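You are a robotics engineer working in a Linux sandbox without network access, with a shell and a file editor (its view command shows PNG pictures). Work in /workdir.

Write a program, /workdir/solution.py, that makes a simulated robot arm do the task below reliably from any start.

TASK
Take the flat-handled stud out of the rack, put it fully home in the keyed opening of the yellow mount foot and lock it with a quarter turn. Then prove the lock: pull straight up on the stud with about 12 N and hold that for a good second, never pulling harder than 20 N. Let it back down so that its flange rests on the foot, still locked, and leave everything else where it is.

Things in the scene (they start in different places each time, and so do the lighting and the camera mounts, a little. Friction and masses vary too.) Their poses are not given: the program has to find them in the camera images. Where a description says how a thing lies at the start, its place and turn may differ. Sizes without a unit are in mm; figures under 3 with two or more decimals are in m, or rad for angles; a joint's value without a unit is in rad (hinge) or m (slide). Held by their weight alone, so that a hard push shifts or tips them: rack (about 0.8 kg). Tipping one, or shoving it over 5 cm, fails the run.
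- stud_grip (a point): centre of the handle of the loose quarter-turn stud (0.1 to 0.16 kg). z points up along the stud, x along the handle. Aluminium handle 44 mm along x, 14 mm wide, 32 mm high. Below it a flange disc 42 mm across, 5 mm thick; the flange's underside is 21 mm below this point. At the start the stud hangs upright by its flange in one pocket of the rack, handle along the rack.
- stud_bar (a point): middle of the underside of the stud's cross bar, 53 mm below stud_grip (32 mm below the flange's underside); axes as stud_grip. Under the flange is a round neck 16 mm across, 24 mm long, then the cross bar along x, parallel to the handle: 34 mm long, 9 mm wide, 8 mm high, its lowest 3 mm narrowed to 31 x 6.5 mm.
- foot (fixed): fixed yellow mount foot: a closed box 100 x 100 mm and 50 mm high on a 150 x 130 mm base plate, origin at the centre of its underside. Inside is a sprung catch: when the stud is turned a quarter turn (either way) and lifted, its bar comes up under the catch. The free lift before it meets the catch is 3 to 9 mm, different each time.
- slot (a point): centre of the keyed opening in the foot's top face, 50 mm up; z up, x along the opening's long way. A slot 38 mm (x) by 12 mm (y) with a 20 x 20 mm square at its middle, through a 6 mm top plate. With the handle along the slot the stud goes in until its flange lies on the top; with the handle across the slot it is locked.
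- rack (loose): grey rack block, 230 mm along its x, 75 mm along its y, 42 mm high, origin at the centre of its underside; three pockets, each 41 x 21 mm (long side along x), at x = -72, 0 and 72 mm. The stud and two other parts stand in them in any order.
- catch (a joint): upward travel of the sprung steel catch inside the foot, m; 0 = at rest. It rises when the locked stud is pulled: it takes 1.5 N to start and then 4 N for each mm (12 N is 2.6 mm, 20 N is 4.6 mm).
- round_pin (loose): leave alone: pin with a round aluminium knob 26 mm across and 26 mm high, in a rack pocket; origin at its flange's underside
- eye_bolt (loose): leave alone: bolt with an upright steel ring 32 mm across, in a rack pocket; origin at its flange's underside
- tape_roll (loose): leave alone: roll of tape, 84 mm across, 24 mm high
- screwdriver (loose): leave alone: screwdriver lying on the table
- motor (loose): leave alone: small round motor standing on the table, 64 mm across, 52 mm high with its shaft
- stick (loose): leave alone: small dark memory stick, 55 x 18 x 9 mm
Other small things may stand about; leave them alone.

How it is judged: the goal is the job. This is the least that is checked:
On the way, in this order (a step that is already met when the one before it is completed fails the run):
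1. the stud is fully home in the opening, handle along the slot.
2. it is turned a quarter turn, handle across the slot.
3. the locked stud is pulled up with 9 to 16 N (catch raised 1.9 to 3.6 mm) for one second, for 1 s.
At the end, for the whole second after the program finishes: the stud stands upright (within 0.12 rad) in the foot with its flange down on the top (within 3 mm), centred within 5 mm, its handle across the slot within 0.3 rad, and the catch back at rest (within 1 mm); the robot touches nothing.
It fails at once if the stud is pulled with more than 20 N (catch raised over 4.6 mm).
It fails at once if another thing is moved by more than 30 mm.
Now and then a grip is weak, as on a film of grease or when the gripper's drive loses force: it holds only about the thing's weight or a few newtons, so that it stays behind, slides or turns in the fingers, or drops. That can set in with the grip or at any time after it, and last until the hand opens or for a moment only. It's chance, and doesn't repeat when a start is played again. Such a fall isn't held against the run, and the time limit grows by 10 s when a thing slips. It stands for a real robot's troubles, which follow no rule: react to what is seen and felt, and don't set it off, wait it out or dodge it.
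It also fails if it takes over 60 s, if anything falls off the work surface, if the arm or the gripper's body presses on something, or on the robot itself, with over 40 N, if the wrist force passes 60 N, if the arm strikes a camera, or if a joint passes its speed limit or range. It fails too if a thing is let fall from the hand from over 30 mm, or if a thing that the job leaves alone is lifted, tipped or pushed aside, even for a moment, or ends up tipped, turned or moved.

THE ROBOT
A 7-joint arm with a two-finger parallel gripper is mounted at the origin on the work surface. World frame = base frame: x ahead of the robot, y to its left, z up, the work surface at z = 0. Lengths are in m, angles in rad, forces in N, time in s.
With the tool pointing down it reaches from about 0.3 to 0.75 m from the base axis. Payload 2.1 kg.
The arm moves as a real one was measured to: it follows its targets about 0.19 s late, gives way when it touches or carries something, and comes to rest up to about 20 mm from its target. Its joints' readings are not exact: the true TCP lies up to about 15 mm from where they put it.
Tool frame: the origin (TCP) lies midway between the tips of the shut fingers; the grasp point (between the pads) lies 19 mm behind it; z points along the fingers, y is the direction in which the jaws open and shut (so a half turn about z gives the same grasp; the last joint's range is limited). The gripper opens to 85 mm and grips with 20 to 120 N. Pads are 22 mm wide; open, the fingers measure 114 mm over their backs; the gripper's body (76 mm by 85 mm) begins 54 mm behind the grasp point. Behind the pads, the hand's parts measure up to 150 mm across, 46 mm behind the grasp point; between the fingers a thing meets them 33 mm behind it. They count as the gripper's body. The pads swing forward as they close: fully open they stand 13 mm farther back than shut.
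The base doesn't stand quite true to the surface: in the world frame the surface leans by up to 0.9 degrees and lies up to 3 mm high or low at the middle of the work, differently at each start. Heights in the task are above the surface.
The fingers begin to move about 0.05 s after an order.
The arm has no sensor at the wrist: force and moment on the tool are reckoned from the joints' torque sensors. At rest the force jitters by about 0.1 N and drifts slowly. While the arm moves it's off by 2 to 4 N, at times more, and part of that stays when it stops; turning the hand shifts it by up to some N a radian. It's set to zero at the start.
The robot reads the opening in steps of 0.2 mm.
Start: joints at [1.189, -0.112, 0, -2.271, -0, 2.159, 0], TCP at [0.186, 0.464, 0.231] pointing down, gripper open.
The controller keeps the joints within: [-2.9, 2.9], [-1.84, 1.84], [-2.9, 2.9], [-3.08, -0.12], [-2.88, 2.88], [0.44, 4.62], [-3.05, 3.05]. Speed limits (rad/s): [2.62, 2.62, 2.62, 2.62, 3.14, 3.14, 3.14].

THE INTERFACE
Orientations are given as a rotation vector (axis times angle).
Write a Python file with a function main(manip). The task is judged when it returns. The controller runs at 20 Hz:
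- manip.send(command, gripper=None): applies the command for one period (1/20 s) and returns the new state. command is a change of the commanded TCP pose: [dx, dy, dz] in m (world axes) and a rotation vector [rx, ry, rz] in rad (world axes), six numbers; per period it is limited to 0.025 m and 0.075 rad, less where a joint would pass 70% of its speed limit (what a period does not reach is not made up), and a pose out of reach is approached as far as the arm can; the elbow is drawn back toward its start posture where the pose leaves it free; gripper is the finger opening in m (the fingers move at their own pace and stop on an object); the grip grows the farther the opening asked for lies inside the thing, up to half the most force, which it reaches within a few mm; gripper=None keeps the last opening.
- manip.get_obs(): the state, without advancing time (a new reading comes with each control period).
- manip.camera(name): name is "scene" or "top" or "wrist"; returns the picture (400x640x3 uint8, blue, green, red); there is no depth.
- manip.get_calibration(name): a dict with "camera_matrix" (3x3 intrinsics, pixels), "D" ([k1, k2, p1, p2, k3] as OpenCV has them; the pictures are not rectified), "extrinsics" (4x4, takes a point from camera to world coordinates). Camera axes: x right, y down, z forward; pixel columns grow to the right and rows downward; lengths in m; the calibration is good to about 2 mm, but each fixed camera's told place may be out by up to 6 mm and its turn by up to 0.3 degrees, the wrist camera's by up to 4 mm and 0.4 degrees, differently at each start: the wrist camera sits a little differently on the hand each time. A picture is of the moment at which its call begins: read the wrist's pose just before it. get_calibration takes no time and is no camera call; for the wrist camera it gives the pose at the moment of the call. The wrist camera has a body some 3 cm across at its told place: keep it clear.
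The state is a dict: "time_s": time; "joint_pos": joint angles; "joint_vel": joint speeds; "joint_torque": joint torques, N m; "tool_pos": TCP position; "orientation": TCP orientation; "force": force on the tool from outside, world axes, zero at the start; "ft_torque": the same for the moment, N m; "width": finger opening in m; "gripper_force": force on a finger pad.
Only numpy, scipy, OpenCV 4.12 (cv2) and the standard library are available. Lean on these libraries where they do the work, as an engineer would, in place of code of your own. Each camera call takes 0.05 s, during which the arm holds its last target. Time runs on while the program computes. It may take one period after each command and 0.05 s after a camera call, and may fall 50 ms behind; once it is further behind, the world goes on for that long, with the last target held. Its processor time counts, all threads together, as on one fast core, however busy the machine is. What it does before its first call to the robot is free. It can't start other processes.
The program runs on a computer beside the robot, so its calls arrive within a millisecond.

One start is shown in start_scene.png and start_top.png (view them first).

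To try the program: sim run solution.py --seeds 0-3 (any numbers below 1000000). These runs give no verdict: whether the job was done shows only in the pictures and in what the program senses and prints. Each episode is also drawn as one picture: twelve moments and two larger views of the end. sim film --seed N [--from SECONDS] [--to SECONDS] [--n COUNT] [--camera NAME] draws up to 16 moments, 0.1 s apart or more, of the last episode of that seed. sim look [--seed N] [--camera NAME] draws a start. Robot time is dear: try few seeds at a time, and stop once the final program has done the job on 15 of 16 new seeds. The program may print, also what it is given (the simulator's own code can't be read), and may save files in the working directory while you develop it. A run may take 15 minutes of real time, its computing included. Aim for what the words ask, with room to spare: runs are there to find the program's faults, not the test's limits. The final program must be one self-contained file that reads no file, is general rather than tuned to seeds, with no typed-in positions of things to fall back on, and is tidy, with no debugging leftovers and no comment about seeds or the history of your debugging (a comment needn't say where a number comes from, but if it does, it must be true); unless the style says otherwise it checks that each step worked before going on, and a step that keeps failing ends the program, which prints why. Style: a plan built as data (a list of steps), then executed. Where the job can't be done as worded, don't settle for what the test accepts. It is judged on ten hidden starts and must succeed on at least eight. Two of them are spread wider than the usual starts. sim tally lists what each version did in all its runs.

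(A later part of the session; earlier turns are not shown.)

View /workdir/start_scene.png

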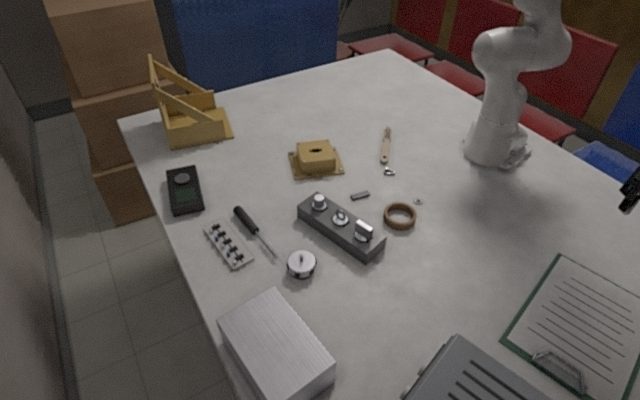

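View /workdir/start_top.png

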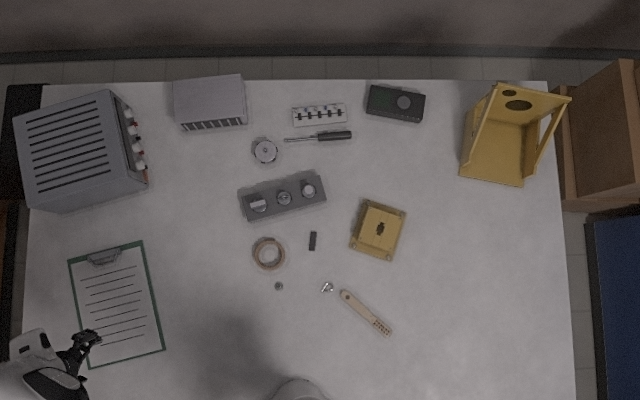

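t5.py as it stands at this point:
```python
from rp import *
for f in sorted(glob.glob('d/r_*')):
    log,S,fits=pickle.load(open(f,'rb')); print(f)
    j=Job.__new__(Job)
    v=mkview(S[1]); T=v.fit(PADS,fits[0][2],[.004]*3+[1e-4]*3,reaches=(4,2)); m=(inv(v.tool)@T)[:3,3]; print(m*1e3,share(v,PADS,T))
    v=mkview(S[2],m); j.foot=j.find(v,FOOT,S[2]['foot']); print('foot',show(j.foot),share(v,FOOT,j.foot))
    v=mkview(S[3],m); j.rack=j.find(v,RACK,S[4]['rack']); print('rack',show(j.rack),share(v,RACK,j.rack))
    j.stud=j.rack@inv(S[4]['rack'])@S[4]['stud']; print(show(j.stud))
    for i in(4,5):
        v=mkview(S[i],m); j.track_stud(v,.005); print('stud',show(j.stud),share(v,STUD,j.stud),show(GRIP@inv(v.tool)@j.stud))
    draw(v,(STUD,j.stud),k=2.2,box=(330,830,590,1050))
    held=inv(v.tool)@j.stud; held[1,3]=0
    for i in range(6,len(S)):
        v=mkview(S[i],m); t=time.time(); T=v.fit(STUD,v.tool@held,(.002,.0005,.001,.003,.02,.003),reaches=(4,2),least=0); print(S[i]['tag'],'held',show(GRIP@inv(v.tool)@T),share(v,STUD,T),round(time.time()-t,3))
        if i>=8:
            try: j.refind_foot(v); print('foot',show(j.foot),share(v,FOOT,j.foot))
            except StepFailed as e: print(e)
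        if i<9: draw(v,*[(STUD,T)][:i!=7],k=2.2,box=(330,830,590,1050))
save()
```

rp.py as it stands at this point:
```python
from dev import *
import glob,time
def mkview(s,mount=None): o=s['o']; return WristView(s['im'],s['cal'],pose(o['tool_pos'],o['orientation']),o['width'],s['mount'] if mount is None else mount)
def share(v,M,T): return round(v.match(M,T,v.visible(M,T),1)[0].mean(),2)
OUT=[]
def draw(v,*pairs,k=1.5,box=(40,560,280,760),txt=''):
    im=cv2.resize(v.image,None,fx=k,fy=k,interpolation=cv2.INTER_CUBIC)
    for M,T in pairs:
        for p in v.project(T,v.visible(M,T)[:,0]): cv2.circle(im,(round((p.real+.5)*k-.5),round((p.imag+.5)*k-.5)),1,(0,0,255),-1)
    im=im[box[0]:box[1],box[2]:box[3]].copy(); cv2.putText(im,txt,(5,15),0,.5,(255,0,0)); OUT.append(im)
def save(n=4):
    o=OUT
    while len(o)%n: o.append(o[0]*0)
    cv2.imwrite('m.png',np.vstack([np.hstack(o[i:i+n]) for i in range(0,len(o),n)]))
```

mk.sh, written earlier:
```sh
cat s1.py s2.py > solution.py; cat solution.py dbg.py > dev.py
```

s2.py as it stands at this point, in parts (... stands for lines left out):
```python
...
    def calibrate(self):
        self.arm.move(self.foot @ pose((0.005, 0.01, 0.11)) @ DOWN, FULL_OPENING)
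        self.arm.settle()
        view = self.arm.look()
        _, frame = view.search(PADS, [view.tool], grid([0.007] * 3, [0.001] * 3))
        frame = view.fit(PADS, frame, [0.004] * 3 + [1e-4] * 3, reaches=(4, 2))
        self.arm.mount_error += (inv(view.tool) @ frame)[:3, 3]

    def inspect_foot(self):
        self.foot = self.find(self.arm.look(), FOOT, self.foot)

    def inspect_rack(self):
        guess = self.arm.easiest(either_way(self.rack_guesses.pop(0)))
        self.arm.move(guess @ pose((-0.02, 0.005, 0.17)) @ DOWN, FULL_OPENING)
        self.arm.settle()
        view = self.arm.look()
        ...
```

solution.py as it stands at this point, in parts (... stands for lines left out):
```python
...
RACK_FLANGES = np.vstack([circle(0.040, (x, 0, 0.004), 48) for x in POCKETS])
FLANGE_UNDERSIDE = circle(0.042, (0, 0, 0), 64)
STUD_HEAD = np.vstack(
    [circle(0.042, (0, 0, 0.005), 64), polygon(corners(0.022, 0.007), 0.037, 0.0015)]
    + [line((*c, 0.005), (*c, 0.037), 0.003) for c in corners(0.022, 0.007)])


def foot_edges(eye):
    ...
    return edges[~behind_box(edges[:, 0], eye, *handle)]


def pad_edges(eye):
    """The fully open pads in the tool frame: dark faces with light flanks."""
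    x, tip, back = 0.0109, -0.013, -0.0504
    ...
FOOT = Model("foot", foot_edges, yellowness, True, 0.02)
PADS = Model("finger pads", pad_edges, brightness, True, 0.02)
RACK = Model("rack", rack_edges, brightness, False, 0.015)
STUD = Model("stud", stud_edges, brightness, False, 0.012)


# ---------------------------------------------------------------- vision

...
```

```bash
cd /workdir; python3 - <<'E'
s=open('s1.py').read()
s=s.replace("polygon(corners(0.022, 0.007), 0.037, 0.0015)]","polygon(corners(0.0216, 0.0063), 0.037, 0.0015)]")
s=s.replace("""for c in corners(0.022, 0.007)])
""","""for c in corners(0.0218, 0.0068)])
BAR_TIP = np.vstack([line((-0.017, -0.0045, -0.0245), (-0.017, 0.0045, -0.0245), 0.0006)]
                    + [line((-0.017, y, -0.024), (-0.015, y, -0.024), 0.0005)
                       for y in (-0.0045, 0.0045)])
""")
s=s.replace('''def pad_edges''','''def hanging_stud_edges(eye):
    return np.vstack([stud_edges(eye), BAR_TIP])


def pad_edges''')
s=s.replace('''False, 0.012)
''','''False, 0.012)
HANGING_STUD = STUD._replace(edges=hanging_stud_edges)
''')
open('s1.py','w').write(s)
s=open('s2.py').read()
s=s.replace('''        arm.look()
        arm.wait(0.7, opening=0.0)
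        arm.look()
        self.held = inv(arm.tool) @ self.stud
        self.held[1,3]=0
''','''        self.track_stud(arm.look(), 0.002)
        x, _, z, _, pitch, _ = difference(GRIP @ inv(arm.tool) @ self.stud, np.eye(4))
        arm.wait(0.6, opening=0.0)
        self.held = inv(GRIP) @ pose((x, 0, z), (0, pitch, 0))
        arm.look()
''')
open('s2.py','w').write(s)
E
sh mk.sh; python3 t5.py | grep ^stud; rm d/r_*; sim run dev.py --seeds 3-6 | grep -v drawn
cat > t6.py <<'E'
from rp import *
import sys
for f in sorted(glob.glob('d/r_*'))[:3]:
    log,S,fits=pickle.load(open(f,'rb')); print(f)
    j=Job.__new__(Job); j.foot=None
    tr={round(l[1]['time_s'],2):l[3] for l in log}
    for s in S[:-1]:
        if s['tag'] not in('pull','turn','insert'): continue
        if j.foot is None: j.foot=s['foot']; F0=j.foot
        v=mkview(s); j.track_foot(v); T=v.fit(STUD,v.tool@s['held'],(.002,.0005,.002,.003,.02,.003),reaches=(4,2),least=0)
        print(s['tag'],'%.2f'%s['o']['time_s'],'enc',show(inv(F0)@v.tool@s['held'])[:5],'vis %s %.2f'%(show(inv(j.foot)@v.tool@s['held'])[:2],show(inv(j.foot)@v.tool@s['held'])[2]),'held',show(GRIP@inv(v.tool)@T)[[0,2,4]],s['o']['force'],tr.get(round(s['o']['time_s'],2),np.zeros(3))[:3]*1e3)
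E
python3 t6.py
```

```text
stud [ 549.2 -242.1   46.7    0.1   -1.1  -66.0] 0.78 [  0.5  -0.6 -48.7  -0.4  -1.3   1.3]
stud [ 549.3 -241.7   45.6    0.4   -1.1  -68.0] 0.75 [-0.4 -0.4 -4.1  0.1 -0.8 -2.5]
stud [595.4  83.3  44.8  -0.1   1.0  99.6] 0.66 [ -0.6   1.2 -51.0   0.1   1.0   6.9]
stud [594.9  83.6  44.3  -0.0   1.0  95.4] 0.68 [ 1.3  2.7 -5.1  0.4  1.2  0.5]
stud [ 593.6 -335.5   41.2    0.5    0.3 -104.5] 0.77 [  0.7  -3.5 -47.1  -0.6  -0.1   2.8]
stud [ 593.8 -334.3   41.1    0.3    0.4 -106.3] 0.78 [-2.0 -3.2  0.6  0.2  0.2 -3.4]
seed 3: ran (41.45 s, 0.6 s of it while the program computed)
  peaks (forces smoothed over 0.04 s; joint_speed as a share of its limit): {'wrist_N': 12.95, 'joint_speed': 0.4}
  printed:
    0.3 survey  w85.3
    5.5 calibrate [-1.8  1.9 -3.4] w84.9
    5.6 inspect_foot [ 572.0 -352.1   49.9   -1.4   -0.7    3.9] w84.9
    [np.float64(0.66), np.float64(0.33), np.float64(0.27)]
    8.7 inspect_rack [577.1  78.0  43.9  -0.4   0.0  71.4] w84.9
    14.2 grip held [ 0.3  0.0  0.1  0.0 -0.0 -0.0] w13.0
    15.4 lift held [ 0.3  0.0  0.1  0.0 -0.0 -0.0] w13.0
    21.2 carry held [ 0.3  0.0  0.1  0.0 -0.0 -0.0] rel [ 1.0 -0.9 36.0 -0.1 -0.4  0.1] w13.0
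    23.4 insert held [ 0.3  0.0  0.1  0.0 -0.0 -0.0] rel [ 1.3 -1.7  0.8  0.0 -0.1 -0.0] w13.0
    25.8 turn held [ 0.3  0.0  0.1  0.0 -0.0 -0.0] rel [  3.4  -1.5  -0.4   0.4  -0.2 -92.1] w13.0
    40.0 pull held [ 0.3  0.0  0.1  0.0 -0.0 -0.0] rel [  1.4  -0.2  61.7   0.1  -0.1 -89.9] w50.0
    d/r_9762.pkl
seed 4: ran (41.01 s, 0.56 s of it while the program computed)
  peaks (forces smoothed over 0.04 s; joint_speed as a share of its limit): {'wrist_N': 12.02, 'joint_speed': 0.4}
  printed:
    0.4 survey  w85.3
    3.8 calibrate [-2.6  2.0  1.5] w84.9
    4.0 inspect_foot [540.1 284.5  55.1   0.1  -0.3 -24.6] w84.9
    [np.float64(0.7), np.float64(0.32), np.float64(0.24)]
    7.8 inspect_rack [ 594.9 -218.4   50.0    0.3   -0.2 -116.8] w84.9
    12.8 grip held [-0.4 -0.0 -0.7 -0.0 -0.1  0.0] w13.0
    14.1 lift held [-0.4 -0.0 -0.7 -0.0 -0.1  0.0] w13.0
    20.2 carry held [-0.4 -0.0 -0.7 -0.0 -0.1  0.0] rel [-1.2 -2.1 34.7 -0.1 -0.1 -0.1] w13.0
    22.1 insert held [-0.4 -0.0 -0.7 -0.0 -0.1  0.0] rel [ 1.9  1.7  2.5  0.2 -0.1 -0.0] w13.0
    24.5 turn held [-0.4 -0.0 -0.7 -0.0 -0.1  0.0] rel [ 1.8  0.7  2.7 -0.2 -0.3 92.1] w13.0
    39.6 pull held [-0.4 -0.0 -0.7 -0.0 -0.1  0.0] rel [ 0.9 -1.8 62.5 -0.0 -0.1 89.8] w50.0
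    d/r_5294.pkl
seed 5: stopped at 46.02 s: the program stopped with an error, or used up its computing time (46.02 s, 0.52 s of it while the program computed)
  peaks (forces smoothed over 0.04 s; joint_speed as a share of its limit): {'wrist_N': 23.37, 'joint_speed': 0.4}
  printed:
    Traceback (most recent call last):
      File "/workdir/dev.py", line 710, in main
        pickle.dump((r.log,r.shots,r.fits),open(name,'wb'))
        ~~~~~~~~~~~^^^^^^^^^^^^^^^^^^^^^^^^^^^^^^^^^^^^^^^^
    OSError: [Errno 27] File too large
    0.4 survey  w85.3
    5.3 calibrate [-4.1  1.3 -0.5] w84.9
    5.4 inspect_foot [ 521.1 -310.3   48.3   -0.3   -0.2  -13.2] w84.9
    [np.float64(0.7), np.float64(0.41), np.float64(0.28)]
    9.3 inspect_rack [560.5 344.5  48.8  -0.1  -0.1  81.4] w84.9
    14.5 grip held [-3.2 -0.0 -1.8  0.0  0.1  0.0] w13.0
    15.7 lift held [-3.2 -0.0 -1.8  0.0  0.1  0.0] w0.0
    22.4 carry held [-3.2 -0.0 -1.8  0.0  0.1  0.0] rel [ 1.3 -0.5 35.9 -0.0 -0.4  0.1] w0.0
    26.0 insert held [-3.2 -0.0 -1.8  0.0  0.1  0.0] rel [ 1.2 -1.2 -8.6 -0.0  0.0  0.0] w-0.0
    28.4 turn held [-3.2 -0.0 -1.8  0.0  0.1  0.0] rel [  2.6   3.4 -10.4   0.5   0.1 -92.0] w0.0
    46.0 pull held [-3.2 -0.0 -1.8  0.0  0.1  0.0] rel [  3.7   0.6  52.9  -0.0   0.1 -90.1] w50.0
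    d/r_9804.pkl
seed 6: ran (40.82 s, 0.57 s of it while the program computed)
  peaks (forces smoothed over 0.04 s; joint_speed as a share of its limit): {'wrist_N': 13.72, 'joint_speed': 0.41}
  printed:
    0.4 survey  w85.3
    4.2 calibrate [-1.5  0.8 -4.7] w84.9
    4.3 inspect_foot [554.0  36.7  54.4  -0.4  -0.0  -7.9] w84.9
    [np.float64(0.67), np.float64(0.41), np.float64(0.3)]
    7.3 inspect_rack [ 492.9 -367.7   50.2   -0.0   -0.7  -93.7] w84.9
    12.9 grip held [-2.4 -0.0  0.1 -0.0  0.3  0.0] w13.0
    14.1 lift held [-2.4 -0.0  0.1 -0.0  0.3  0.0] w13.0
    20.0 carry held [-2.4 -0.0  0.1 -0.0  0.3  0.0] rel [-2.2 -0.6 36.2 -0.2  0.3 -0.0] w13.0
    21.8 insert held [-2.4 -0.0  0.1 -0.0  0.3  0.0] rel [ 3.7  0.3  3.1  0.1 -0.3 -0.0] w13.0
    24.2 turn held [-2.4 -0.0  0.1 -0.0  0.3  0.0] rel [ 1.2 -0.5  3.1 -0.4 -0.1 92.1] w13.0
    39.5 pull held [-2.4 -0.0  0.1 -0.0  0.3  0.0] rel [-1.6 -2.2 65.5 -0.2  0.1 89.9] w50.0
    d/r_7756.pkl
4 run
d/r_5294.pkl
insert 22.05 enc [ 1.2  1.6  2.5  0.2 -0.1] vis [1.9 1.7] 2.55 held [-0.8 -0.4 -0.2] [0.7 6.4 5.8] [ 4.4  4.6 -2.5]
turn 24.45 enc [-0.0  1.4  2.2 -0.2 -0.3] vis [1.8 0.7] 2.67 held [ 0.1 -1.0 -0.6] [-0.8  2.5  8.6] [-2.9 -4.8 -7.0]
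pull 24.55 enc [ 0.0  1.4  2.2 -0.3 -0.2] vis [1.9 0.7] 2.46 held [-0.1 -1.0  0.8] [-0.2  2.4  8.3] [-3.1 -5.0 -6.5]
pull 24.75 enc [ 0.2  1.2  2.2 -0.4 -0.1] vis [2.1 0.5] 2.54 held [-0.1 -0.9  0.7] [0.1 2.6 7.8] [-3.5 -5.3 -5.0]
pull 24.95 enc [ 1.0  0.5  2.2 -0.4 -0.1] vis [ 2.9 -0.3] 2.18 held [-0.1 -0.3  0.4] [-0.2  2.6  6.5] [-4.0 -5.4 -3.5]
pull 25.15 enc [ 1.3  0.2  2.3 -0.3 -0.2] vis [ 3.2 -0.6] 2.27 held [-0.2  0.2  0.4] [0.4 2.7 5.8] [-4.7 -5.3 -2.0]
pull 25.35 enc [ 1.4  0.1  2.3 -0.2 -0.2] vis [ 3.3 -0.8] 2.61 held [-0.0  0.0  0.2] [0.3 2.4 4.9] [-5.5 -5.1 -0.5]
pull 25.55 enc [ 1.5 -0.0  2.4 -0.2 -0.2] vis [ 3.5 -1.0] 2.19 held [-0.1  0.2  0.3] [0.5 2.0 4.3] [-6.2 -4.8  1.0]
pull 25.75 enc [ 1.5 -0.1  2.4 -0.2 -0.2] vis [ 3.5 -1.1] 2.23 held [0.0 0.1 0.1] [1.0 1.9 3.6] [-7.0 -4.5  2.5]
pull 25.95 enc [ 1.5 -0.1  2.5 -0.2 -0.2] vis [ 3.5 -1.1] 2.33 held [-0.1  0.2  0.2] [1.1 2.0 3.4] [-7.8 -4.1  4.0]
pull 26.15 enc [ 1.5 -0.1  2.5 -0.2 -0.2] vis [ 3.5 -1.2] 2.35 held [-0.0  0.2  0.2] [1.4 1.9 2.7] [-8.5 -3.8  5.5]
pull 26.35 enc [ 0.7 -0.3  2.5 -0.1 -0.1] vis [ 2.7 -1.4] 2.59 held [-0.2  0.7  0.2] [1.2 2.0 1.1] [-9.1 -3.4  7.0]
pull 26.55 enc [-0.4 -0.5  2.6  0.0  0.0] vis [ 1.6 -1.6] 2.51 held [-0.2  0.8  0.1] [0.8 1.7 0.4] [-9.3 -3.2  8.5]
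pull 26.75 enc [-1.3 -0.6  2.6  0.1  0.1] vis [ 0.7 -1.8] 2.53 held [-0.5  1.4  0.1] [ 0.3  2.0 -0.3] [-9.2 -3.2 10.0]
pull 26.95 enc [-1.9 -0.9  2.6  0.2  0.2] vis [ 0.1 -2.1] 2.49 held [-0.2 -0.3  0.5] [ 0.1  2.5 -1.0] [-8.8 -3.2 11.5]
pull 27.15 enc [-2.2 -1.2  2.7  0.2  0.3] vis [-0.2 -2.5] 2.57 held [-0.3  0.4  0.3] [ 0.3  2.7 -1.0] [-8.1 -3.1 13.0]
pull 27.35 enc [-1.9 -1.2  3.7  0.1  0.3] vis [ 0.2 -2.6] 3.63 held [-0.3  1.0  0.1] [ 0.7  2.8 -0.1] [-7.4 -3.0 14.5]
pull 27.55 enc [-1.5 -1.1  5.4  0.0  0.3] vis [ 0.6 -2.4] 5.25 held [-0.2 -0.5  0.6] [ 0.6  2.6 -0.2] [-6.9 -2.9 16.0]
pull 27.75 enc [-1.3 -1.0  7.0 -0.0  0.2] vis [ 0.8 -2.4] 6.87 held [ 0.2 -0.5  0.1] [ 0.8  2.1 -0.6] [-6.5 -2.7 17.5]
pull 27.95 enc [-1.3 -0.9  8.4 -0.0  0.2] vis [ 0.9 -2.4] 8.29 held [ 0.2 -0.3  0.0] [ 0.7  2.1 -1.8] [-6.1 -2.6 19.0]
pull 28.15 enc [-1.4 -1.2  8.4  0.1  0.2] vis [ 0.8 -2.7] 8.23 held [ 0.1 -0.1  0.1] [ 0.4  2.1 -2.3] [-5.7 -2.4 20.5]
pull 28.35 enc [-1.5 -1.4  8.5  0.1  0.3] vis [ 0.7 -2.8] 8.39 held [ 0.1 -0.1  0.1] [ 0.7  1.6 -2.7] [-5.3 -2.2 22.0]
pull 28.55 enc [-1.5 -1.5  8.7  0.1  0.3] vis [ 0.7 -3.0] 8.58 held [0.0 0.1 0.1] [ 0.9  1.1 -3.2] [-4.7 -1.9 23.5]
pull 28.75 enc [-1.5 -1.5  8.9  0.1  0.3] vis [ 0.7 -3.1] 8.79 held [ 0.1 -0.1  0.1] [ 1.0  1.4 -3.8] [-4.2 -1.5 25.0]
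pull 28.95 enc [-1.5 -1.5  9.1  0.1  0.3] vis [ 0.7 -3.1] 8.93 held [-0.0  0.2  0.1] [ 0.8  1.2 -4.4] [-3.7 -1.2 26.5]
pull 29.15 enc [-1.5 -1.5  9.3  0.1  0.3] vis [ 0.7 -3.1] 9.10 held [ 0.1 -0.1  0.0] [ 1.2  1.9 -5.4] [-3.1 -0.9 28.0]
pull 29.35 enc [-1.5 -1.5  9.5  0.1  0.3] vis [ 0.7 -3.1] 9.30 held [ 0.1 -0.1  0.1] [ 1.0  1.8 -6.4] [-2.6 -0.6 29.5]
pull 29.55 enc [-1.5 -1.4  9.7  0.2  0.3] vis [ 0.8 -3.1] 9.51 held [ 0.0  0.1 -0.0] [ 0.9  1.6 -7.2] [-2.1 -0.2 31.0]
pull 29.75 enc [-1.4 -1.4  9.9  0.2  0.3] vis [ 0.8 -3.1] 9.66 held [ 0.1  0.1 -0.0] [ 0.6  1.4 -8.3] [-1.6  0.1 32.5]
pull 29.95 enc [-1.4 -1.4 10.1  0.2  0.3] vis [ 0.8 -3.0] 9.80 held [ 0.0 -0.0  0.1] [ 0.4  1.2 -8.7] [-1.1  0.3 34.0]
pull 30.15 enc [-1.4 -1.4 10.2  0.2  0.4] vis [ 0.8 -3.1] 9.97 held [ 0.2 -0.2 -0.0] [ 0.4  1.5 -9.3] [-0.6  0.6 35.5]
pull 30.35 enc [-1.4 -1.4 10.4  0.2  0.4] vis [ 0.8 -3.1] 10.13 held [ 0.1 -0.0  0.1] [  0.6   1.5 -10.2] [-0.2  0.9 37.0]
pull 30.55 enc [-1.4 -1.3 10.6  0.2  0.4] vis [ 0.8 -3.1] 10.30 held [ 0.1 -0.0 -0.0] [  0.5   1.8 -11.0] [ 0.3  1.2 38.5]
pull 30.75 enc [-1.4 -1.3 10.8  0.2  0.3] vis [ 0.9 -3.1] 10.51 held [-0.1  0.3  0.1] [  0.6   2.0 -11.7] [ 0.7  1.5 40.0]
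pull 30.95 enc [-1.3 -1.3 11.0  0.2  0.3] vis [ 0.9 -3.1] 10.64 held [0.1 0.0 0.0] [  0.6   2.2 -12.5] [ 1.1  1.7 41.5]
pull 31.15 enc [-1.3 -1.3 11.2  0.2  0.3] vis [ 0.9 -3.1] 10.78 held [0.0 0.2 0.1] [  0.4   2.0 -13.2] [ 1.5  2.0 41.5]
pull 31.35 enc [-1.3 -1.3 11.2  0.2  0.3] vis [ 0.9 -3.1] 10.74 held [ 0.1  0.0 -0.0] [  0.5   1.8 -13.3] [ 1.9  2.3 41.5]
pull 31.55 enc [-1.3 -1.3 11.2  0.2  0.3] vis [ 0.9 -3.1] 10.76 held [ 0.2 -0.5  0.1] [  0.2   1.8 -13.3] [ 2.4  2.5 41.5]
pull 31.75 enc [-1.3 -1.3 11.2  0.2  0.3] vis [ 0.9 -3.0] 10.77 held [ 0.2 -0.2 -0.0] [  0.2   1.7 -13.4] [ 2.8  2.8 41.5]
pull 31.95 enc [-1.3 -1.3 11.2  0.2  0.3] vis [ 0.9 -3.0] 10.75 held [ 0.1 -0.1  0.1] [  0.1   1.7 -13.1] [ 3.2  3.0 41.5]
pull 32.15 enc [-1.3 -1.3 11.2  0.2  0.3] vis [ 0.9 -3.1] 10.74 held [ 0.2 -0.4  0.1] [ -0.0   1.5 -13.3] [ 3.6  3.3 41.5]
pull 32.35 enc [-1.3 -1.2 11.2  0.2  0.3] vis [ 0.9 -3.0] 10.73 held [0.0 0.2 0.0] [ -0.1   1.5 -13.3] [ 4.0  3.5 41.5]
pull 32.55 enc [-1.3 -1.2 11.2  0.2  0.3] vis [ 0.9 -3.0] 10.73 held [ 0.0 -0.0  0.1] [ -0.3   1.6 -13.3] [ 4.4  3.8 41.5]
pull 32.75 enc [-1.3 -1.2 11.2  0.2  0.3] vis [ 0.9 -3.0] 10.74 held [0.1 0.0 0.0] [ -0.2   1.5 -13.3] [ 4.8  4.0 41.5]
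pull 32.95 enc [-1.3 -1.2 11.2  0.2  0.3] vis [ 0.9 -3.0] 10.74 held [0.0 0.2 0.0] [ -0.4   1.4 -13.3] [ 5.2  4.3 41.5]
pull 33.05 enc [-1.3 -1.2 11.2  0.2  0.3] vis [ 0.9 -3.0] 10.73 held [-0.1  0.4  0.0] [ -0.4   1.3 -13.2] [ 5.3  4.4 40.8]
pull 33.25 enc [-1.3 -1.2 11.2  0.2  0.3] vis [ 0.9 -3.0] 10.74 held [-0.0  0.2  0.1] [ -0.3   1.3 -13.3] [ 5.7  4.6 38.7]
pull 33.45 enc [-1.3 -1.2 11.2  0.2  0.3] vis [ 0.9 -3.0] 10.72 held [0.0 0.0 0.1] [ -0.4   1.6 -13.2] [ 6.1  4.8 36.6]
pull 33.65 enc [-1.3 -1.2 11.2  0.2  0.3] vis [ 0.9 -3.0] 10.72 held [ 0.0 -0.0  0.1] [ -0.3   1.5 -13.4] [ 6.5  5.1 34.5]
pull 33.85 enc [-1.3 -1.2 11.1  0.2  0.3] vis [ 0.9 -3.0] 10.72 held [0.0 0.2 0.0] [ -0.3   1.4 -13.3] [ 6.9  5.3 32.4]
pull 34.05 enc [-1.3 -1.2 11.1  0.2  0.3] vis [ 0.9 -3.0] 10.71 held [ 0.1 -0.1  0.0] [ -0.2   1.6 -13.2] [ 7.3  5.6 30.3]
pull 34.25 enc [-1.4 -1.3 11.0  0.2  0.4] vis [ 0.9 -3.0] 10.58 held [-0.0  0.2  0.1] [  0.2   1.8 -12.5] [ 7.7  5.8 28.2]
pull 34.45 enc [-1.4 -1.3 10.7  0.2  0.4] vis [ 1.0 -3.0] 10.28 held [0.0 0.1 0.1] [ -0.1   1.4 -11.5] [ 8.1  6.1 26.1]
pull 34.65 enc [-1.3 -1.2 10.3  0.2  0.3] vis [ 1.0 -3.0] 9.99 held [ 0.1 -0.1  0.0] [ -0.8   1.2 -10.2] [ 8.5  6.3 24.0]
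pull 34.85 enc [-1.1 -0.8 10.1  0.2  0.3] vis [ 1.2 -2.6] 9.69 held [ 0.1  0.0 -0.0] [-0.6  0.9 -9.7] [ 8.9  6.5 21.9]
pull 35.05 enc [-0.5  0.2  9.8  0.0  0.1] vis [ 1.9 -1.5] 9.37 held [ 0.0  0.3 -0.0] [-0.3  1.1 -8.4] [ 9.0  6.5 19.8]
pull 35.25 enc [ 0.0  0.9  9.5 -0.1 -0.0] vis [ 2.4 -0.7] 9.12 held [ 0.2 -0.1 -0.1] [-0.4  0.9 -7.1] [ 8.8  6.5 17.7]
pull 35.45 enc [ 0.5  1.7  9.2 -0.2 -0.2] vis [2.9 0.0] 8.86 held [ 0.2 -0.1 -0.1] [-0.6  0.7 -6.4] [ 8.3  6.2 15.6]
pull 35.65 enc [ 0.9  2.3  8.9 -0.2 -0.3] vis [3.3 0.6] 8.58 held [ 0.2 -0.2  0.0] [-0.7  0.7 -5.7] [ 7.5  5.7 13.5]
pull 35.85 enc [ 1.0  2.5  8.6 -0.2 -0.4] vis [3.5 0.9] 8.31 held [ 0.2 -0.1 -0.0] [-0.8  0.9 -4.5] [ 6.5  5.1 11.4]
pull 36.05 enc [ 1.1  2.4  8.3 -0.2 -0.4] vis [3.6 0.9] 8.08 held [0.1 0.2 0.0] [-0.8  1.2 -3.7] [5.4 4.5 9.3]
pull 36.25 enc [ 1.3  2.4  8.3 -0.2 -0.4] vis [3.8 0.9] 8.04 held [ 0.2 -0.2  0.0] [-0.4  1.2 -2.8] [4.4 3.9 7.2]
pull 36.45 enc [ 1.3  2.3  8.0 -0.2 -0.4] vis [3.9 0.8] 7.77 held [ 0.1 -0.1  0.0] [-0.0  1.4 -2.3] [3.2 3.4 5.1]
pull 36.65 enc [ 0.8  2.3  6.5 -0.2 -0.4] vis [3.4 0.8] 6.27 held [ 0.2 -0.2  0.0] [ 0.7  1.8 -1.7] [2.2 2.9 3.0]
pull 36.85 enc [-0.1  1.8  4.2 -0.1 -0.3] vis [2.5 0.3] 3.93 held [-0.3  0.3  0.4] [ 1.0  1.7 -1.9] [1.5 2.3 0.9]
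pull 37.05 enc [-0.3  1.4  2.8 -0.1 -0.3] vis [2.3 0.0] 2.63 held [-0.1 -0.9  0.7] [ 1.0  1.5 -0.3] [ 1.2  1.9 -1.2]
pull 37.25 enc [-0.2  1.4  2.8 -0.1 -0.3] vis [2.3 0.1] 2.61 held [-0.3 -0.2  0.7] [ 1.1  1.7 -0.0] [ 0.9  1.4 -3.3]
pull 37.45 enc [-0.3  1.4  2.7 -0.1 -0.3] vis [2.3 0.1] 2.58 held [-0.1 -0.4  0.5] [1.0 2.0 1.2] [ 0.5  1.0 -5.4]
pull 37.65 enc [-0.3  1.4  2.7 -0.1 -0.3] vis [2.3 0.1] 2.59 held [-0.2 -0.2  0.5] [0.8 1.9 2.6] [ 0.2  0.6 -7.5]
pull 37.85 enc [-0.3  1.4  2.6 -0.1 -0.3] vis [2.3 0.1] 2.53 held [-0.3 -0.2  0.6] [0.8 1.8 3.6] [-0.1  0.2 -9.6]
d/r_7756.pkl
insert 21.77 enc [ 3.1  0.8  3.2  0.1 -0.3] vis [3.7 0.3] 3.08 held [-2.7  0.3  1.3] [ 0.2 -4.9  5.8] [ 1.0  2.2 -3.7]
turn 24.17 enc [-0.4  1.0  2.9 -0.4 -0.2] vis [ 1.2 -0.5] 3.05 held [-2.4 -0.6  0.7] [-3.4 -0.1 10.9] [-10.5  -1.7  -8.9]
pull 24.27 enc [-0.4  1.0  2.9 -0.4 -0.1] vis [ 1.3 -0.5] 3.01 held [-2.4 -0.5  0.7] [-3.0 -0.0 10.5] [-10.5  -1.8  -8.4]
pull 24.47 enc [-0.4  0.9  2.9 -0.4  0.0] vis [ 1.4 -0.6] 2.76 held [-2.3 -0.5  0.5] [-2.2 -0.1  9.6] [-10.5  -1.9  -6.9]
pull 24.67 enc [-0.4  0.9  2.9 -0.4  0.0] vis [ 1.5 -0.6] 2.47 held [-2.4 -0.5  0.6] [-1.4  0.1  8.3] [-10.5  -2.0  -5.4]
pull 24.87 enc [-0.5  0.8  3.0 -0.4 -0.0] vis [ 1.5 -0.7] 2.43 held [-2.4 -0.4  0.7] [-1.0 -0.2  7.4] [-10.5  -2.1  -3.9]
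pull 25.07 enc [-0.7  0.4  3.0 -0.2 -0.0] vis [ 1.3 -1.1] 2.41 held [-2.5  0.0  0.5] [-1.0  0.2  7.2] [-10.5  -2.1  -2.4]
pull 25.27 enc [-1.1 -0.3  3.1 -0.0 -0.0] vis [ 0.7 -1.8] 2.98 held [-2.6  0.4  0.5] [-1.2  0.5  7.0] [-10.5  -2.0  -0.9]
pull 25.47 enc [-1.4 -0.8  3.1  0.1  0.0] vis [ 0.6 -2.3] 2.54 held [-2.5  0.0  0.6] [-0.7  0.8  6.5] [-10.2  -1.7   0.6]
pull 25.67 enc [-1.8 -1.2  3.2  0.2  0.1] vis [ 0.3 -2.7] 2.21 held [-2.5 -0.3  0.7] [-0.4  1.1  5.2] [-9.8 -1.2  2.1]
pull 25.87 enc [-2.0 -1.2  3.3  0.3  0.1] vis [ 0.0 -2.8] 2.40 held [-2.5 -0.0  0.6] [-0.3  0.6  4.2] [-9.2 -0.6  3.6]
pull 26.07 enc [-2.2 -1.2  3.3  0.4  0.1] vis [-0.2 -2.8] 2.68 held [-2.5  0.2  0.5] [-0.8  0.3  3.6] [-8.6 -0.0  5.1]
pull 26.27 enc [-2.5 -1.2  3.4  0.4  0.2] vis [-0.7 -2.8] 3.08 held [-2.5 -0.3  0.7] [-0.6 -0.1  2.9] [-7.8  0.5  6.6]
pull 26.47 enc [-2.8 -1.1  3.5  0.5  0.2] vis [-0.9 -2.7] 3.07 held [-2.5 -0.0  0.6] [-0.7 -0.2  2.2] [-7.0  1.0  8.1]
pull 26.67 enc [-2.9 -1.0  3.5  0.5  0.3] vis [-1.0 -2.6] 2.85 held [-2.4  1.0  0.0] [-1.2 -0.4  1.6] [-6.0  1.4  9.6]
pull 26.87 enc [-3.0 -0.8  3.6  0.5  0.3] vis [-1.1 -2.4] 2.92 held [-2.3  0.6  0.1] [-1.3 -0.3  1.0] [-5.1  1.8 11.1]
pull 27.07 enc [-3.1 -0.2  3.6  0.5  0.2] vis [-1.2 -1.9] 2.94 held [-2.6  0.1  0.5] [-1.8 -0.6  0.1] [-4.0  2.0 12.6]
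pull 27.27 enc [-3.2  0.3  3.7  0.5  0.2] vis [-1.3 -1.4] 3.03 held [-2.5 -0.5  0.8] [-1.6 -0.6 -0.1] [-3.0  2.0 14.1]
pull 27.47 enc [-2.7  0.4  4.6  0.4  0.2] vis [-0.7 -1.3] 3.99 held [-2.5 -0.0  0.6] [-1.7 -0.6 -0.0] [-2.1  1.9 15.6]
pull 27.67 enc [-1.7  0.4  6.3  0.2  0.2] vis [ 0.3 -1.3] 5.71 held [-1.8  0.6 -0.6] [-1.6 -0.3 -0.3] [-1.5  1.9 17.1]
pull 27.87 enc [-0.9  0.6  7.9  0.1  0.2] vis [ 1.2 -1.2] 7.26 held [-2.2  1.1 -0.3] [-2.6 -0.1 -1.0] [-1.4  1.9 18.6]
pull 28.07 enc [-0.6  0.7  9.2 -0.0  0.2] vis [ 1.5 -1.1] 8.68 held [-2.1  0.7 -0.3] [-2.7 -0.1 -0.9] [-1.4  1.9 20.1]
pull 28.27 enc [-0.5  0.7 10.7 -0.0  0.2] vis [ 1.6 -1.1] 10.17 held [-2.0  0.6 -0.3] [-2.3 -0.1 -0.6] [-1.4  1.8 21.6]
pull 28.47 enc [-0.7  0.7 11.5  0.0  0.2] vis [ 1.4 -1.2] 10.90 held [-2.1  0.6 -0.2] [-1.7  0.2 -2.6] [-1.4  1.8 23.1]
pull 28.67 enc [-0.9  0.6 11.5  0.1  0.2] vis [ 1.2 -1.1] 10.84 held [-1.9  0.6 -0.5] [-1.5 -0.1 -2.8] [-1.4  1.7 24.6]
pull 28.87 enc [-1.0  0.6 11.7  0.1  0.2] vis [ 1.2 -1.2] 11.07 held [-2.3  0.4  0.1] [-1.4 -0.3 -3.8] [-1.4  1.6 26.1]
pull 29.07 enc [-1.1  0.6 11.9  0.1  0.2] vis [ 1.1 -1.2] 11.29 held [-2.3  0.6 -0.0] [-1.4 -0.5 -4.9] [-1.3  1.6 27.6]
pull 29.27 enc [-1.1  0.6 12.1  0.2  0.2] vis [ 1.1 -1.2] 11.48 held [-2.2  0.2  0.1] [-1.5 -0.8 -5.2] [-1.3  1.5 29.1]
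pull 29.47 enc [-1.2  0.6 12.4  0.2  0.2] vis [ 1.0 -1.2] 11.68 held [-2.3  0.5  0.1] [-1.4 -0.7 -6.2] [-1.2  1.5 30.6]
pull 29.67 enc [-1.3  0.5 12.6  0.2  0.2] vis [ 0.9 -1.2] 11.90 held [-2.2  0.4  0.0] [-0.8 -0.1 -7.2] [-1.1  1.5 32.1]
pull 29.87 enc [-1.7  0.5 12.8  0.3  0.2] vis [ 0.5 -1.3] 12.08 held [-2.3  0.6 -0.0] [-1.2 -0.5 -7.3] [-0.9  1.4 33.6]
pull 30.07 enc [-1.8  0.4 13.0  0.3  0.2] vis [ 0.4 -1.3] 12.23 held [-2.2  0.5 -0.0] [-1.3 -0.1 -8.0] [-0.5  1.4 35.1]
pull 30.27 enc [-1.7  0.4 13.2  0.3  0.2] vis [ 0.4 -1.3] 12.43 held [-2.4  0.4  0.2] [-1.4 -0.2 -8.6] [-0.1  1.4 36.6]
pull 30.47 enc [-1.7  0.4 13.4  0.3  0.2] vis [ 0.4 -1.3] 12.62 held [-2.3  0.5 -0.0] [-1.4 -0.2 -9.0] [ 0.2  1.4 38.1]
pull 30.67 enc [-1.7  0.4 13.6  0.3  0.2] vis [ 0.4 -1.3] 12.81 held [-2.2  0.2  0.1] [ -1.5  -0.3 -10.0] [ 0.6  1.3 39.6]
pull 30.87 enc [-1.7  0.4 13.8  0.3  0.2] vis [ 0.4 -1.4] 12.98 held [-2.2  0.3  0.0] [ -1.4  -0.1 -10.4] [ 0.9  1.3 41.1]
pull 31.07 enc [-1.7  0.4 14.0  0.3  0.2] vis [ 0.4 -1.3] 13.16 held [-2.2  0.5 -0.0] [ -1.5   0.0 -11.2] [ 1.2  1.3 42.6]
pull 31.27 enc [-1.7  0.4 14.2  0.3  0.2] vis [ 0.4 -1.4] 13.35 held [-2.3  0.2  0.2] [ -1.5  -0.0 -11.8] [ 1.6  1.3 44.1]
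pull 31.57 enc [-1.6  0.4 14.5  0.3  0.2] vis [ 0.4 -1.4] 13.60 held [-2.1  0.3 -0.1] [ -2.1   0.1 -12.7] [ 2.1  1.3 45.1]
pull 31.77 enc [-1.6  0.4 14.5  0.3  0.2] vis [ 0.4 -1.4] 13.61 held [-2.3  0.5  0.1] [ -2.0   0.2 -13.0] [ 2.4  1.3 45.1]
pull 31.97 enc [-1.6  0.4 14.5  0.3  0.2] vis [ 0.4 -1.4] 13.62 held [-2.3  0.6 -0.0] [ -2.0   0.1 -13.0] [ 2.7  1.3 45.1]
pull 32.17 enc [-1.6  0.4 14.5  0.3  0.2] vis [ 0.4 -1.4] 13.62 held [-2.2  0.5 -0.1] [ -2.1  -0.1 -12.9] [ 3.0  1.3 45.1]
pull 32.37 enc [-1.6  0.4 14.5  0.3  0.2] vis [ 0.4 -1.4] 13.63 held [-2.1  0.2 -0.0] [ -2.1  -0.1 -13.0] [ 3.3  1.3 45.1]
pull 32.57 enc [-1.6  0.4 14.5  0.3  0.2] vis [ 0.4 -1.4] 13.64 held [-2.1  0.3 -0.1] [ -2.2   0.1 -12.9] [ 3.6  1.2 45.1]
pull 32.77 enc [-1.6  0.4 14.5  0.3  0.2] vis [ 0.4 -1.4] 13.61 held [-2.2  0.2  0.0] [ -2.1   0.1 -13.1] [ 3.9  1.2 45.1]
pull 32.97 enc [-1.6  0.4 14.5  0.3  0.2] vis [ 0.4 -1.4] 13.65 held [-2.2  0.5 -0.1] [ -2.1   0.1 -12.9] [ 4.2  1.2 45.1]
pull 33.17 enc [-1.6  0.4 14.5  0.3  0.2] vis [ 0.4 -1.4] 13.64 held [-2.2  0.4 -0.1] [ -2.4   0.0 -13.1] [ 4.5  1.2 45.1]
pull 33.37 enc [-1.6  0.4 14.6  0.3  0.2] vis [ 0.4 -1.4] 13.66 held [-2.2  0.6 -0.1] [ -2.3   0.1 -13.1] [ 4.8  1.2 45.1]
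pull 33.47 enc [-1.6  0.4 14.6  0.3  0.2] vis [ 0.4 -1.4] 13.65 held [-2.3  0.6 -0.0] [ -2.3   0.1 -13.0] [ 4.9  1.2 44.4]
pull 33.67 enc [-1.6  0.4 14.6  0.3  0.2] vis [ 0.4 -1.4] 13.66 held [-2.1  0.2 -0.0] [ -2.3   0.1 -13.0] [ 5.2  1.2 42.3]
pull 33.87 enc [-1.6  0.4 14.6  0.3  0.2] vis [ 0.5 -1.4] 13.65 held [-2.3  0.6  0.0] [ -2.3   0.1 -12.9] [ 5.5  1.2 40.2]
pull 34.07 enc [-1.6  0.4 14.6  0.3  0.2] vis [ 0.4 -1.4] 13.63 held [-2.2  0.5 -0.0] [ -2.1   0.2 -12.9] [ 5.8  1.2 38.1]
pull 34.27 enc [-1.6  0.4 14.6  0.3  0.2] vis [ 0.5 -1.4] 13.63 held [-2.2  0.5 -0.1] [ -2.2   0.1 -12.8] [ 6.1  1.2 36.0]
pull 34.47 enc [-1.6  0.4 14.5  0.3  0.2] vis [ 0.5 -1.4] 13.63 held [-2.2  0.4 -0.1] [ -2.2   0.2 -12.8] [ 6.4  1.2 33.9]
pull 34.67 enc [-1.7  0.4 14.4  0.3  0.2] vis [ 0.5 -1.4] 13.45 held [-2.2  0.5 -0.1] [ -1.5   0.3 -12.4] [ 6.8  1.2 31.8]
pull 34.87 enc [-1.7  0.4 14.1  0.3  0.2] vis [ 0.5 -1.4] 13.18 held [-2.2  0.5 -0.1] [ -2.4   0.2 -11.5] [ 7.1  1.2 29.7]
pull 35.07 enc [-1.7  0.4 13.7  0.3  0.2] vis [ 0.5 -1.3] 12.88 held [-2.2  0.1  0.1] [ -3.2  -0.1 -10.1] [ 7.4  1.2 27.6]
pull 35.27 enc [-1.7  0.4 13.4  0.3  0.2] vis [ 0.5 -1.3] 12.50 held [-2.3  0.6 -0.0] [-3.8  0.1 -8.8] [ 7.8  1.1 25.5]
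pull 35.47 enc [-1.7  0.5 13.0  0.2  0.2] vis [ 0.5 -1.3] 12.18 held [-2.3  0.3  0.1] [-4.1  0.5 -7.7] [ 8.1  1.1 23.4]
pull 35.67 enc [-1.4  0.4 12.8  0.1  0.1] vis [ 0.8 -1.4] 11.98 held [-2.3  0.3  0.2] [-4.2  0.0 -7.0] [ 8.4  1.1 21.3]
pull 35.87 enc [-0.8  0.3 12.5 -0.0  0.1] vis [ 1.4 -1.5] 11.67 held [-2.2  0.8 -0.2] [-4.1  0.2 -5.6] [ 8.5  1.1 19.2]
pull 36.07 enc [ 0.0  0.3 12.2 -0.2  0.1] vis [ 2.3 -1.5] 11.45 held [-2.2  0.5 -0.1] [-4.5  0.8 -4.6] [ 8.4  1.1 17.1]
pull 36.27 enc [ 0.9  0.3 12.0 -0.3  0.1] vis [ 3.2 -1.5] 11.17 held [-2.1  0.5 -0.1] [-4.4  0.6 -4.3] [ 8.0  1.1 15.0]
pull 36.47 enc [ 1.6  0.4 11.7 -0.5  0.0] vis [ 3.9 -1.5] 10.91 held [-2.2  0.5  0.0] [-4.4  0.5 -3.1] [ 7.3  1.1 12.9]
pull 36.67 enc [ 1.9  0.4 11.5 -0.5  0.0] vis [ 4.3 -1.4] 10.79 held [-2.1  0.5 -0.1] [-3.7  0.2 -2.2] [ 6.3  1.2 10.8]
pull 36.87 enc [ 2.1  0.5 11.5 -0.6  0.0] vis [ 4.5 -1.4] 10.78 held [-2.2  0.3  0.1] [-3.4  0.3 -1.6] [5.3 1.2 8.7]
pull 37.07 enc [ 1.6  0.5 10.5 -0.5  0.0] vis [ 4.0 -1.4] 9.75 held [-2.1  0.6 -0.2] [-3.1  0.3 -1.4] [4.2 1.2 6.6]
pull 37.27 enc [ 0.7  0.4  8.3 -0.3  0.1] vis [ 3.1 -1.5] 7.58 held [-1.9  0.3 -0.3] [-3.1 -0.0 -2.1] [3.6 1.2 4.5]
pull 37.47 enc [ 0.2  0.3  6.0 -0.2  0.1] vis [ 2.6 -1.5] 5.30 held [-1.8  0.7 -0.6] [-2.6 -0.9 -2.1] [3.2 1.3 2.4]
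pull 37.67 enc [-0.2  0.3  3.9 -0.1  0.1] vis [ 2.2 -1.5] 3.14 held [-2.5 -0.5  0.8] [-3.4 -0.5 -1.8] [3.0 1.3 0.3]
d/r_9762.pkl
insert 23.37 enc [ 1.0 -0.8  0.8 -0.0 -0.1] vis [ 1.2 -1.6] 0.77 held [ 0.1  1.1 -1.3] [-0.5 -1.3  3.1] [ 6.7 -4.2 -4.3]
turn 25.77 enc [ 2.0 -1.1  1.2  0.4 -0.2] vis [ 3.4 -1.5] -0.39 held [ 0.1 -0.9  0.7] [-3.2 -2.2  6.3] [-4.3  6.3 -7.2]
pull 25.87 enc [ 1.9 -1.1  1.1  0.4 -0.1] vis [ 3.3 -1.1] -0.20 held [-0.0 -0.3  0.6] [-1.5 -3.5  5.6] [-4.6  6.5 -6.7]
pull 26.07 enc [ 1.8 -1.0  1.1  0.4 -0.1] vis [ 3.3 -1.0] -0.09 held [ 0.2 -0.9  0.7] [-1.1 -3.3  4.3] [-5.5  7.2 -5.2]
pull 26.27 enc [ 1.9 -0.8  1.1  0.3 -0.1] vis [ 3.2 -0.8] 0.04 held [ 0.2 -1.1  0.6] [-1.5 -2.8  3.7] [-6.3  7.8 -3.7]
pull 26.47 enc [ 1.9 -0.6  1.2  0.3 -0.2] vis [ 3.1 -0.7] 0.16 held [-0.6  1.8  1.2] [-1.3 -2.6  3.3] [-7.2  8.3 -2.2]
pull 26.67 enc [ 1.9 -0.4  1.2  0.2 -0.2] vis [ 3.2 -0.5] 0.01 held [ 0.2 -0.9  0.5] [-1.0 -2.7  2.4] [-8.1  8.7 -0.7]
pull 26.87 enc [ 1.9 -0.2  1.2  0.2 -0.2] vis [ 3.2 -0.2] -0.08 held [ 0.1 -0.7  0.7] [-1.0 -3.0  1.6] [-9.0  9.1  0.8]
pull 27.07 enc [ 1.4  0.6  1.3  0.2 -0.1] vis [2.6 0.7] 0.16 held [-0.5  1.3  1.3] [-0.5 -3.1  1.0] [-9.8  9.2  2.3]
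pull 27.27 enc [ 0.7  1.5  1.3  0.1 -0.0] vis [2.0 1.7] 0.05 held [-0.7  2.0  1.1] [-0.5 -3.7  0.0] [-10.2   9.1   3.8]
pull 27.47 enc [ 0.2  1.5  1.3  0.1 -0.0] vis [1.5 1.7] -0.03 held [-0.6  1.5  1.2] [-0.6 -3.5 -1.2] [-10.4   8.9   5.3]
pull 27.67 enc [-0.3  1.5  1.3  0.1  0.0] vis [0.9 1.7] 0.13 held [-0.7  2.0  1.1] [-0.8 -3.8 -2.1] [-10.4   8.7   6.8]
pull 27.87 enc [-0.7  1.4  1.3  0.1  0.0] vis [0.5 1.7] 0.17 held [-0.5  1.5  1.2] [-0.9 -4.4 -2.6] [-10.3   8.5   8.3]
pull 28.07 enc [-1.0  1.4  1.3  0.1  0.1] vis [0.2 1.8] 0.16 held [-0.7  2.0  1.1] [-1.2 -4.5 -3.3] [-10.1   8.3   9.8]
pull 28.27 enc [-1.1  1.4  1.4  0.1  0.0] vis [0.1 1.8] 0.15 held [-0.6  1.5  1.2] [-1.4 -4.4 -3.7] [-9.8  8.2 11.3]
pull 28.47 enc [-1.1  1.4  1.4  0.0  0.0] vis [0.1 1.8] 0.26 held [-0.5  1.2  1.2] [-1.3 -4.2 -4.6] [-9.5  8.1 12.8]
pull 28.67 enc [-1.2  1.4  2.0  0.0  0.0] vis [-0.0  1.8] 0.93 held [ 0.4 -1.3  0.5] [-1.1 -4.1 -4.5] [-9.2  7.9 14.3]
pull 28.87 enc [-1.2  1.4  3.5  0.0  0.1] vis [-0.0  1.9] 2.48 held [-0.6  1.7  1.2] [-1.1 -3.5 -5.0] [-8.8  7.8 15.8]
pull 29.07 enc [-1.1  1.4  5.2  0.0  0.1] vis [0.1 2.0] 4.12 held [-0.7  2.5  0.8] [-0.8 -3.9 -4.7] [-8.4  7.7 17.3]
pull 29.27 enc [-1.1  1.3  6.7  0.0  0.1] vis [0.1 2.0] 5.56 held [-0.6  2.5  0.8] [-1.5 -3.7 -5.0] [-8.1  7.5 18.8]
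pull 29.47 enc [-1.2  1.3  6.7  0.0  0.1] vis [-0.0  2.1] 5.74 held [-0.7  2.6  0.8] [-1.1 -3.8 -6.0] [-7.7  7.4 20.3]
pull 29.67 enc [-1.2  1.3  6.8  0.0  0.1] vis [-0.0  2.1] 5.76 held [-0.6  2.4  0.8] [-0.7 -3.8 -6.4] [-7.3  7.2 21.8]
pull 29.87 enc [-1.3  1.3  7.0  0.0  0.1] vis [-0.1  2.1] 5.95 held [-0.6  2.5  0.8] [-0.7 -3.8 -7.0] [-6.9  7.0 23.3]
pull 30.07 enc [-1.4  1.3  7.2  0.0  0.1] vis [-0.2  2.1] 6.20 held [-0.5  2.7  0.6] [-0.5 -4.1 -7.3] [-6.4  6.9 24.8]
pull 30.27 enc [-1.5  1.3  7.4 -0.0  0.1] vis [-0.4  2.2] 6.43 held [-0.6  2.3  0.8] [-0.2 -4.4 -8.1] [-5.9  6.7 26.3]
pull 30.47 enc [-1.6  1.3  7.6 -0.0  0.1] vis [-0.4  2.1] 6.50 held [-0.1  2.6  0.1] [ 0.1 -4.8 -8.9] [-5.3  6.6 27.8]
pull 30.67 enc [-1.6  1.3  7.8 -0.0  0.1] vis [-0.5  2.2] 6.83 held [-0.3  2.6  0.3] [ 0.1 -4.7 -9.7] [-4.7  6.4 29.3]
pull 30.87 enc [-1.7  1.3  7.9 -0.0  0.1] vis [-0.6  2.2] 6.99 held [-0.1  2.4  0.2] [  0.1  -4.8 -10.4] [-4.1  6.3 30.8]
pull 31.07 enc [-1.7  1.3  8.2 -0.1  0.1] vis [-0.6  2.2] 7.25 held [-0.3  2.8  0.3] [  0.3  -4.9 -11.2] [-3.5  6.1 32.3]
pull 31.27 enc [-1.7  1.3  8.5 -0.1  0.2] vis [-0.6  2.2] 7.43 held [-0.5  2.9  0.5] [  0.6  -5.2 -12.1] [-2.9  6.0 33.8]
pull 31.47 enc [-1.7  1.3  8.8 -0.2  0.2] vis [-0.6  2.2] 7.71 held [0.1 2.4 0.0] [  0.6  -5.2 -13.2] [-2.2  5.9 35.3]
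pull 31.67 enc [-1.7  1.2  9.1 -0.2  0.2] vis [-0.6  2.3] 7.99 held [0.1 2.2 0.1] [  0.6  -5.4 -13.9] [-1.6  5.8 36.8]
pull 31.87 enc [-1.6  1.2  9.3 -0.2  0.2] vis [-0.6  2.3] 8.17 held [0.1 2.3 0.0] [  0.4  -5.7 -14.4] [-1.0  5.6 38.3]
pull 32.12 enc [-1.6  1.2  9.5 -0.3  0.2] vis [-0.6  2.3] 8.39 held [-0.6  2.7  0.7] [  0.5  -5.5 -15.3] [-0.3  5.5 38.8]
pull 32.32 enc [-1.6  1.2  9.5 -0.3  0.2] vis [-0.6  2.3] 8.40 held [-0.6  2.7  0.6] [  0.4  -5.5 -15.3] [ 0.3  5.4 38.8]
pull 32.52 enc [-1.6  1.2  9.5 -0.3  0.2] vis [-0.6  2.3] 8.37 held [-0.6  2.8  0.7] [  0.0  -5.4 -15.2] [ 0.9  5.3 38.8]
pull 32.72 enc [-1.6  1.2  9.5 -0.3  0.2] vis [-0.6  2.3] 8.37 held [-0.6  2.6  0.8] [ -0.2  -5.4 -15.2] [ 1.4  5.2 38.8]
pull 32.92 enc [-1.5  1.2  9.5 -0.3  0.2] vis [-0.6  2.3] 8.46 held [-0.6  2.6  0.7] [ -0.2  -5.4 -15.0] [ 1.9  5.1 38.8]
pull 33.12 enc [-1.5  1.2  9.5 -0.3  0.2] vis [-0.6  2.3] 8.44 held [-0.1  2.7  0.1] [ -0.3  -5.3 -14.9] [ 2.5  5.0 38.8]
pull 33.32 enc [-1.5  1.2  9.5 -0.3  0.2] vis [-0.6  2.3] 8.40 held [-0.6  2.5  0.8] [ -0.3  -5.4 -15.0] [ 3.0  4.9 38.8]
pull 33.52 enc [-1.5  1.2  9.5 -0.3  0.2] vis [-0.6  2.3] 8.41 held [-0.6  2.5  0.8] [ -0.5  -5.4 -15.0] [ 3.5  4.7 38.8]
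pull 33.72 enc [-1.5  1.2  9.5 -0.3  0.2] vis [-0.6  2.3] 8.44 held [ 0.1  2.6 -0.1] [ -0.8  -5.4 -15.0] [ 4.1  4.6 38.8]
pull 33.92 enc [-1.5  1.2  9.5 -0.3  0.2] vis [-0.6  2.3] 8.45 held [0.1 2.3 0.1] [ -0.8  -5.2 -15.3] [ 4.6  4.5 38.8]
pull 34.02 enc [-1.5  1.2  9.5 -0.3  0.2] vis [-0.6  2.3] 8.44 held [-0.5  2.5  0.6] [ -1.0  -5.3 -15.2] [ 4.7  4.5 38.1]
pull 34.22 enc [-1.5  1.2  9.5 -0.3  0.2] vis [-0.6  2.3] 8.43 held [-0.6  2.5  0.8] [ -0.9  -5.3 -15.1] [ 5.2  4.4 36.0]
pull 34.42 enc [-1.5  1.2  9.5 -0.3  0.2] vis [-0.5  2.3] 8.44 held [-0.5  1.8  0.9] [ -0.7  -5.1 -15.1] [ 5.8  4.3 33.9]
pull 34.62 enc [-1.5  1.2  9.5 -0.3  0.2] vis [-0.5  2.4] 8.39 held [-0.5  2.6  0.6] [ -0.7  -5.3 -15.2] [ 6.3  4.2 31.8]
pull 34.82 enc [-1.5  1.2  9.4 -0.3  0.2] vis [-0.6  2.4] 8.39 held [-0.7  2.6  0.9] [ -0.4  -5.6 -14.3] [ 6.8  4.1 29.7]
pull 35.02 enc [-1.6  1.3  9.2 -0.3  0.2] vis [-0.6  2.4] 8.27 held [-0.5  2.5  0.6] [  0.0  -6.1 -13.8] [ 7.3  3.9 27.6]
pull 35.22 enc [-1.6  1.4  9.0 -0.3  0.2] vis [-0.6  2.4] 8.02 held [-0.5  2.7  0.6] [  0.5  -6.2 -13.0] [ 7.9  3.8 25.5]
pull 35.42 enc [-1.6  1.4  8.7 -0.3  0.2] vis [-0.6  2.4] 7.86 held [-0.3  2.3  0.5] [ -0.2  -6.4 -11.8] [ 8.5  3.6 23.4]
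pull 35.62 enc [-1.6  1.4  8.4 -0.3  0.2] vis [-0.6  2.4] 7.63 held [0.2 2.0 0.1] [ -0.5  -5.9 -10.7] [ 9.0  3.4 21.3]
pull 35.82 enc [-1.6  1.4  8.1 -0.3  0.2] vis [-0.5  2.4] 7.19 held [-0.3  2.9  0.3] [-0.8 -5.7 -9.2] [ 9.6  3.2 19.2]
pull 36.02 enc [-1.5  1.4  7.8 -0.3  0.2] vis [-0.5  2.4] 6.93 held [-0.5  2.6  0.6] [-1.6 -5.4 -7.9] [10.1  3.1 17.1]
pull 36.22 enc [-1.2  1.4  7.4 -0.3  0.2] vis [-0.1  2.4] 6.50 held [-0.5  2.8  0.6] [-2.2 -5.1 -7.2] [10.6  2.9 15.0]
pull 36.42 enc [-0.0  1.4  7.1 -0.1  0.1] vis [1.1 2.3] 6.32 held [-0.5  2.8  0.6] [-2.4 -4.4 -5.8] [10.7  2.7 12.9]
pull 36.62 enc [1.0 1.5 6.8 0.1 0.0] vis [2.2 2.3] 6.04 held [-0.5  2.5  0.7] [-2.3 -4.2 -5.0] [10.5  2.4 10.8]
pull 36.82 enc [ 1.9  1.5  6.6  0.2 -0.0] vis [3.0 2.3] 5.86 held [-0.5  1.6  1.1] [-1.9 -4.1 -3.9] [9.9 2.1 8.7]
pull 37.02 enc [ 2.0  1.4  6.6  0.2 -0.0] vis [3.2 2.3] 5.88 held [-0.6  2.9  0.6] [-2.2 -3.7 -3.0] [9.1 1.8 6.6]
pull 37.22 enc [ 2.0  1.4  5.8  0.2 -0.0] vis [3.2 2.3] 5.05 held [-0.7  2.1  1.0] [-1.7 -3.4 -2.5] [8.2 1.5 4.5]
pull 37.42 enc [1.9 1.4 3.7 0.2 0.0] vis [3.1 2.2] 2.96 held [-0.1 -0.5  1.5] [-1.3 -3.5 -1.8] [7.4 1.2 2.4]
pull 37.62 enc [1.8 1.4 1.3 0.2 0.0] vis [3.0 2.1] 0.64 held [ 0.2 -1.1  0.6] [-0.3 -3.4 -2.3] [6.6 1.0 0.3]
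pull 37.82 enc [1.9 1.3 1.1 0.2 0.0] vis [3.1 2.1] 0.56 held [-0.7  2.3  1.1] [-0.9 -2.8 -0.1] [ 5.8  0.8 -1.8]
pull 38.02 enc [1.9 1.3 1.1 0.2 0.0] vis [3.1 2.1] 0.45 held [-0.8  2.7  1.0] [-0.9 -2.8  0.4] [ 4.9  0.6 -3.9]
pull 38.22 enc [1.8 1.3 1.1 0.2 0.0] vis [3.1 2.1] 0.45 held [ 0.1 -0.9  1.0] [-1.0 -2.6  1.3] [ 4.1  0.4 -6.0]
```

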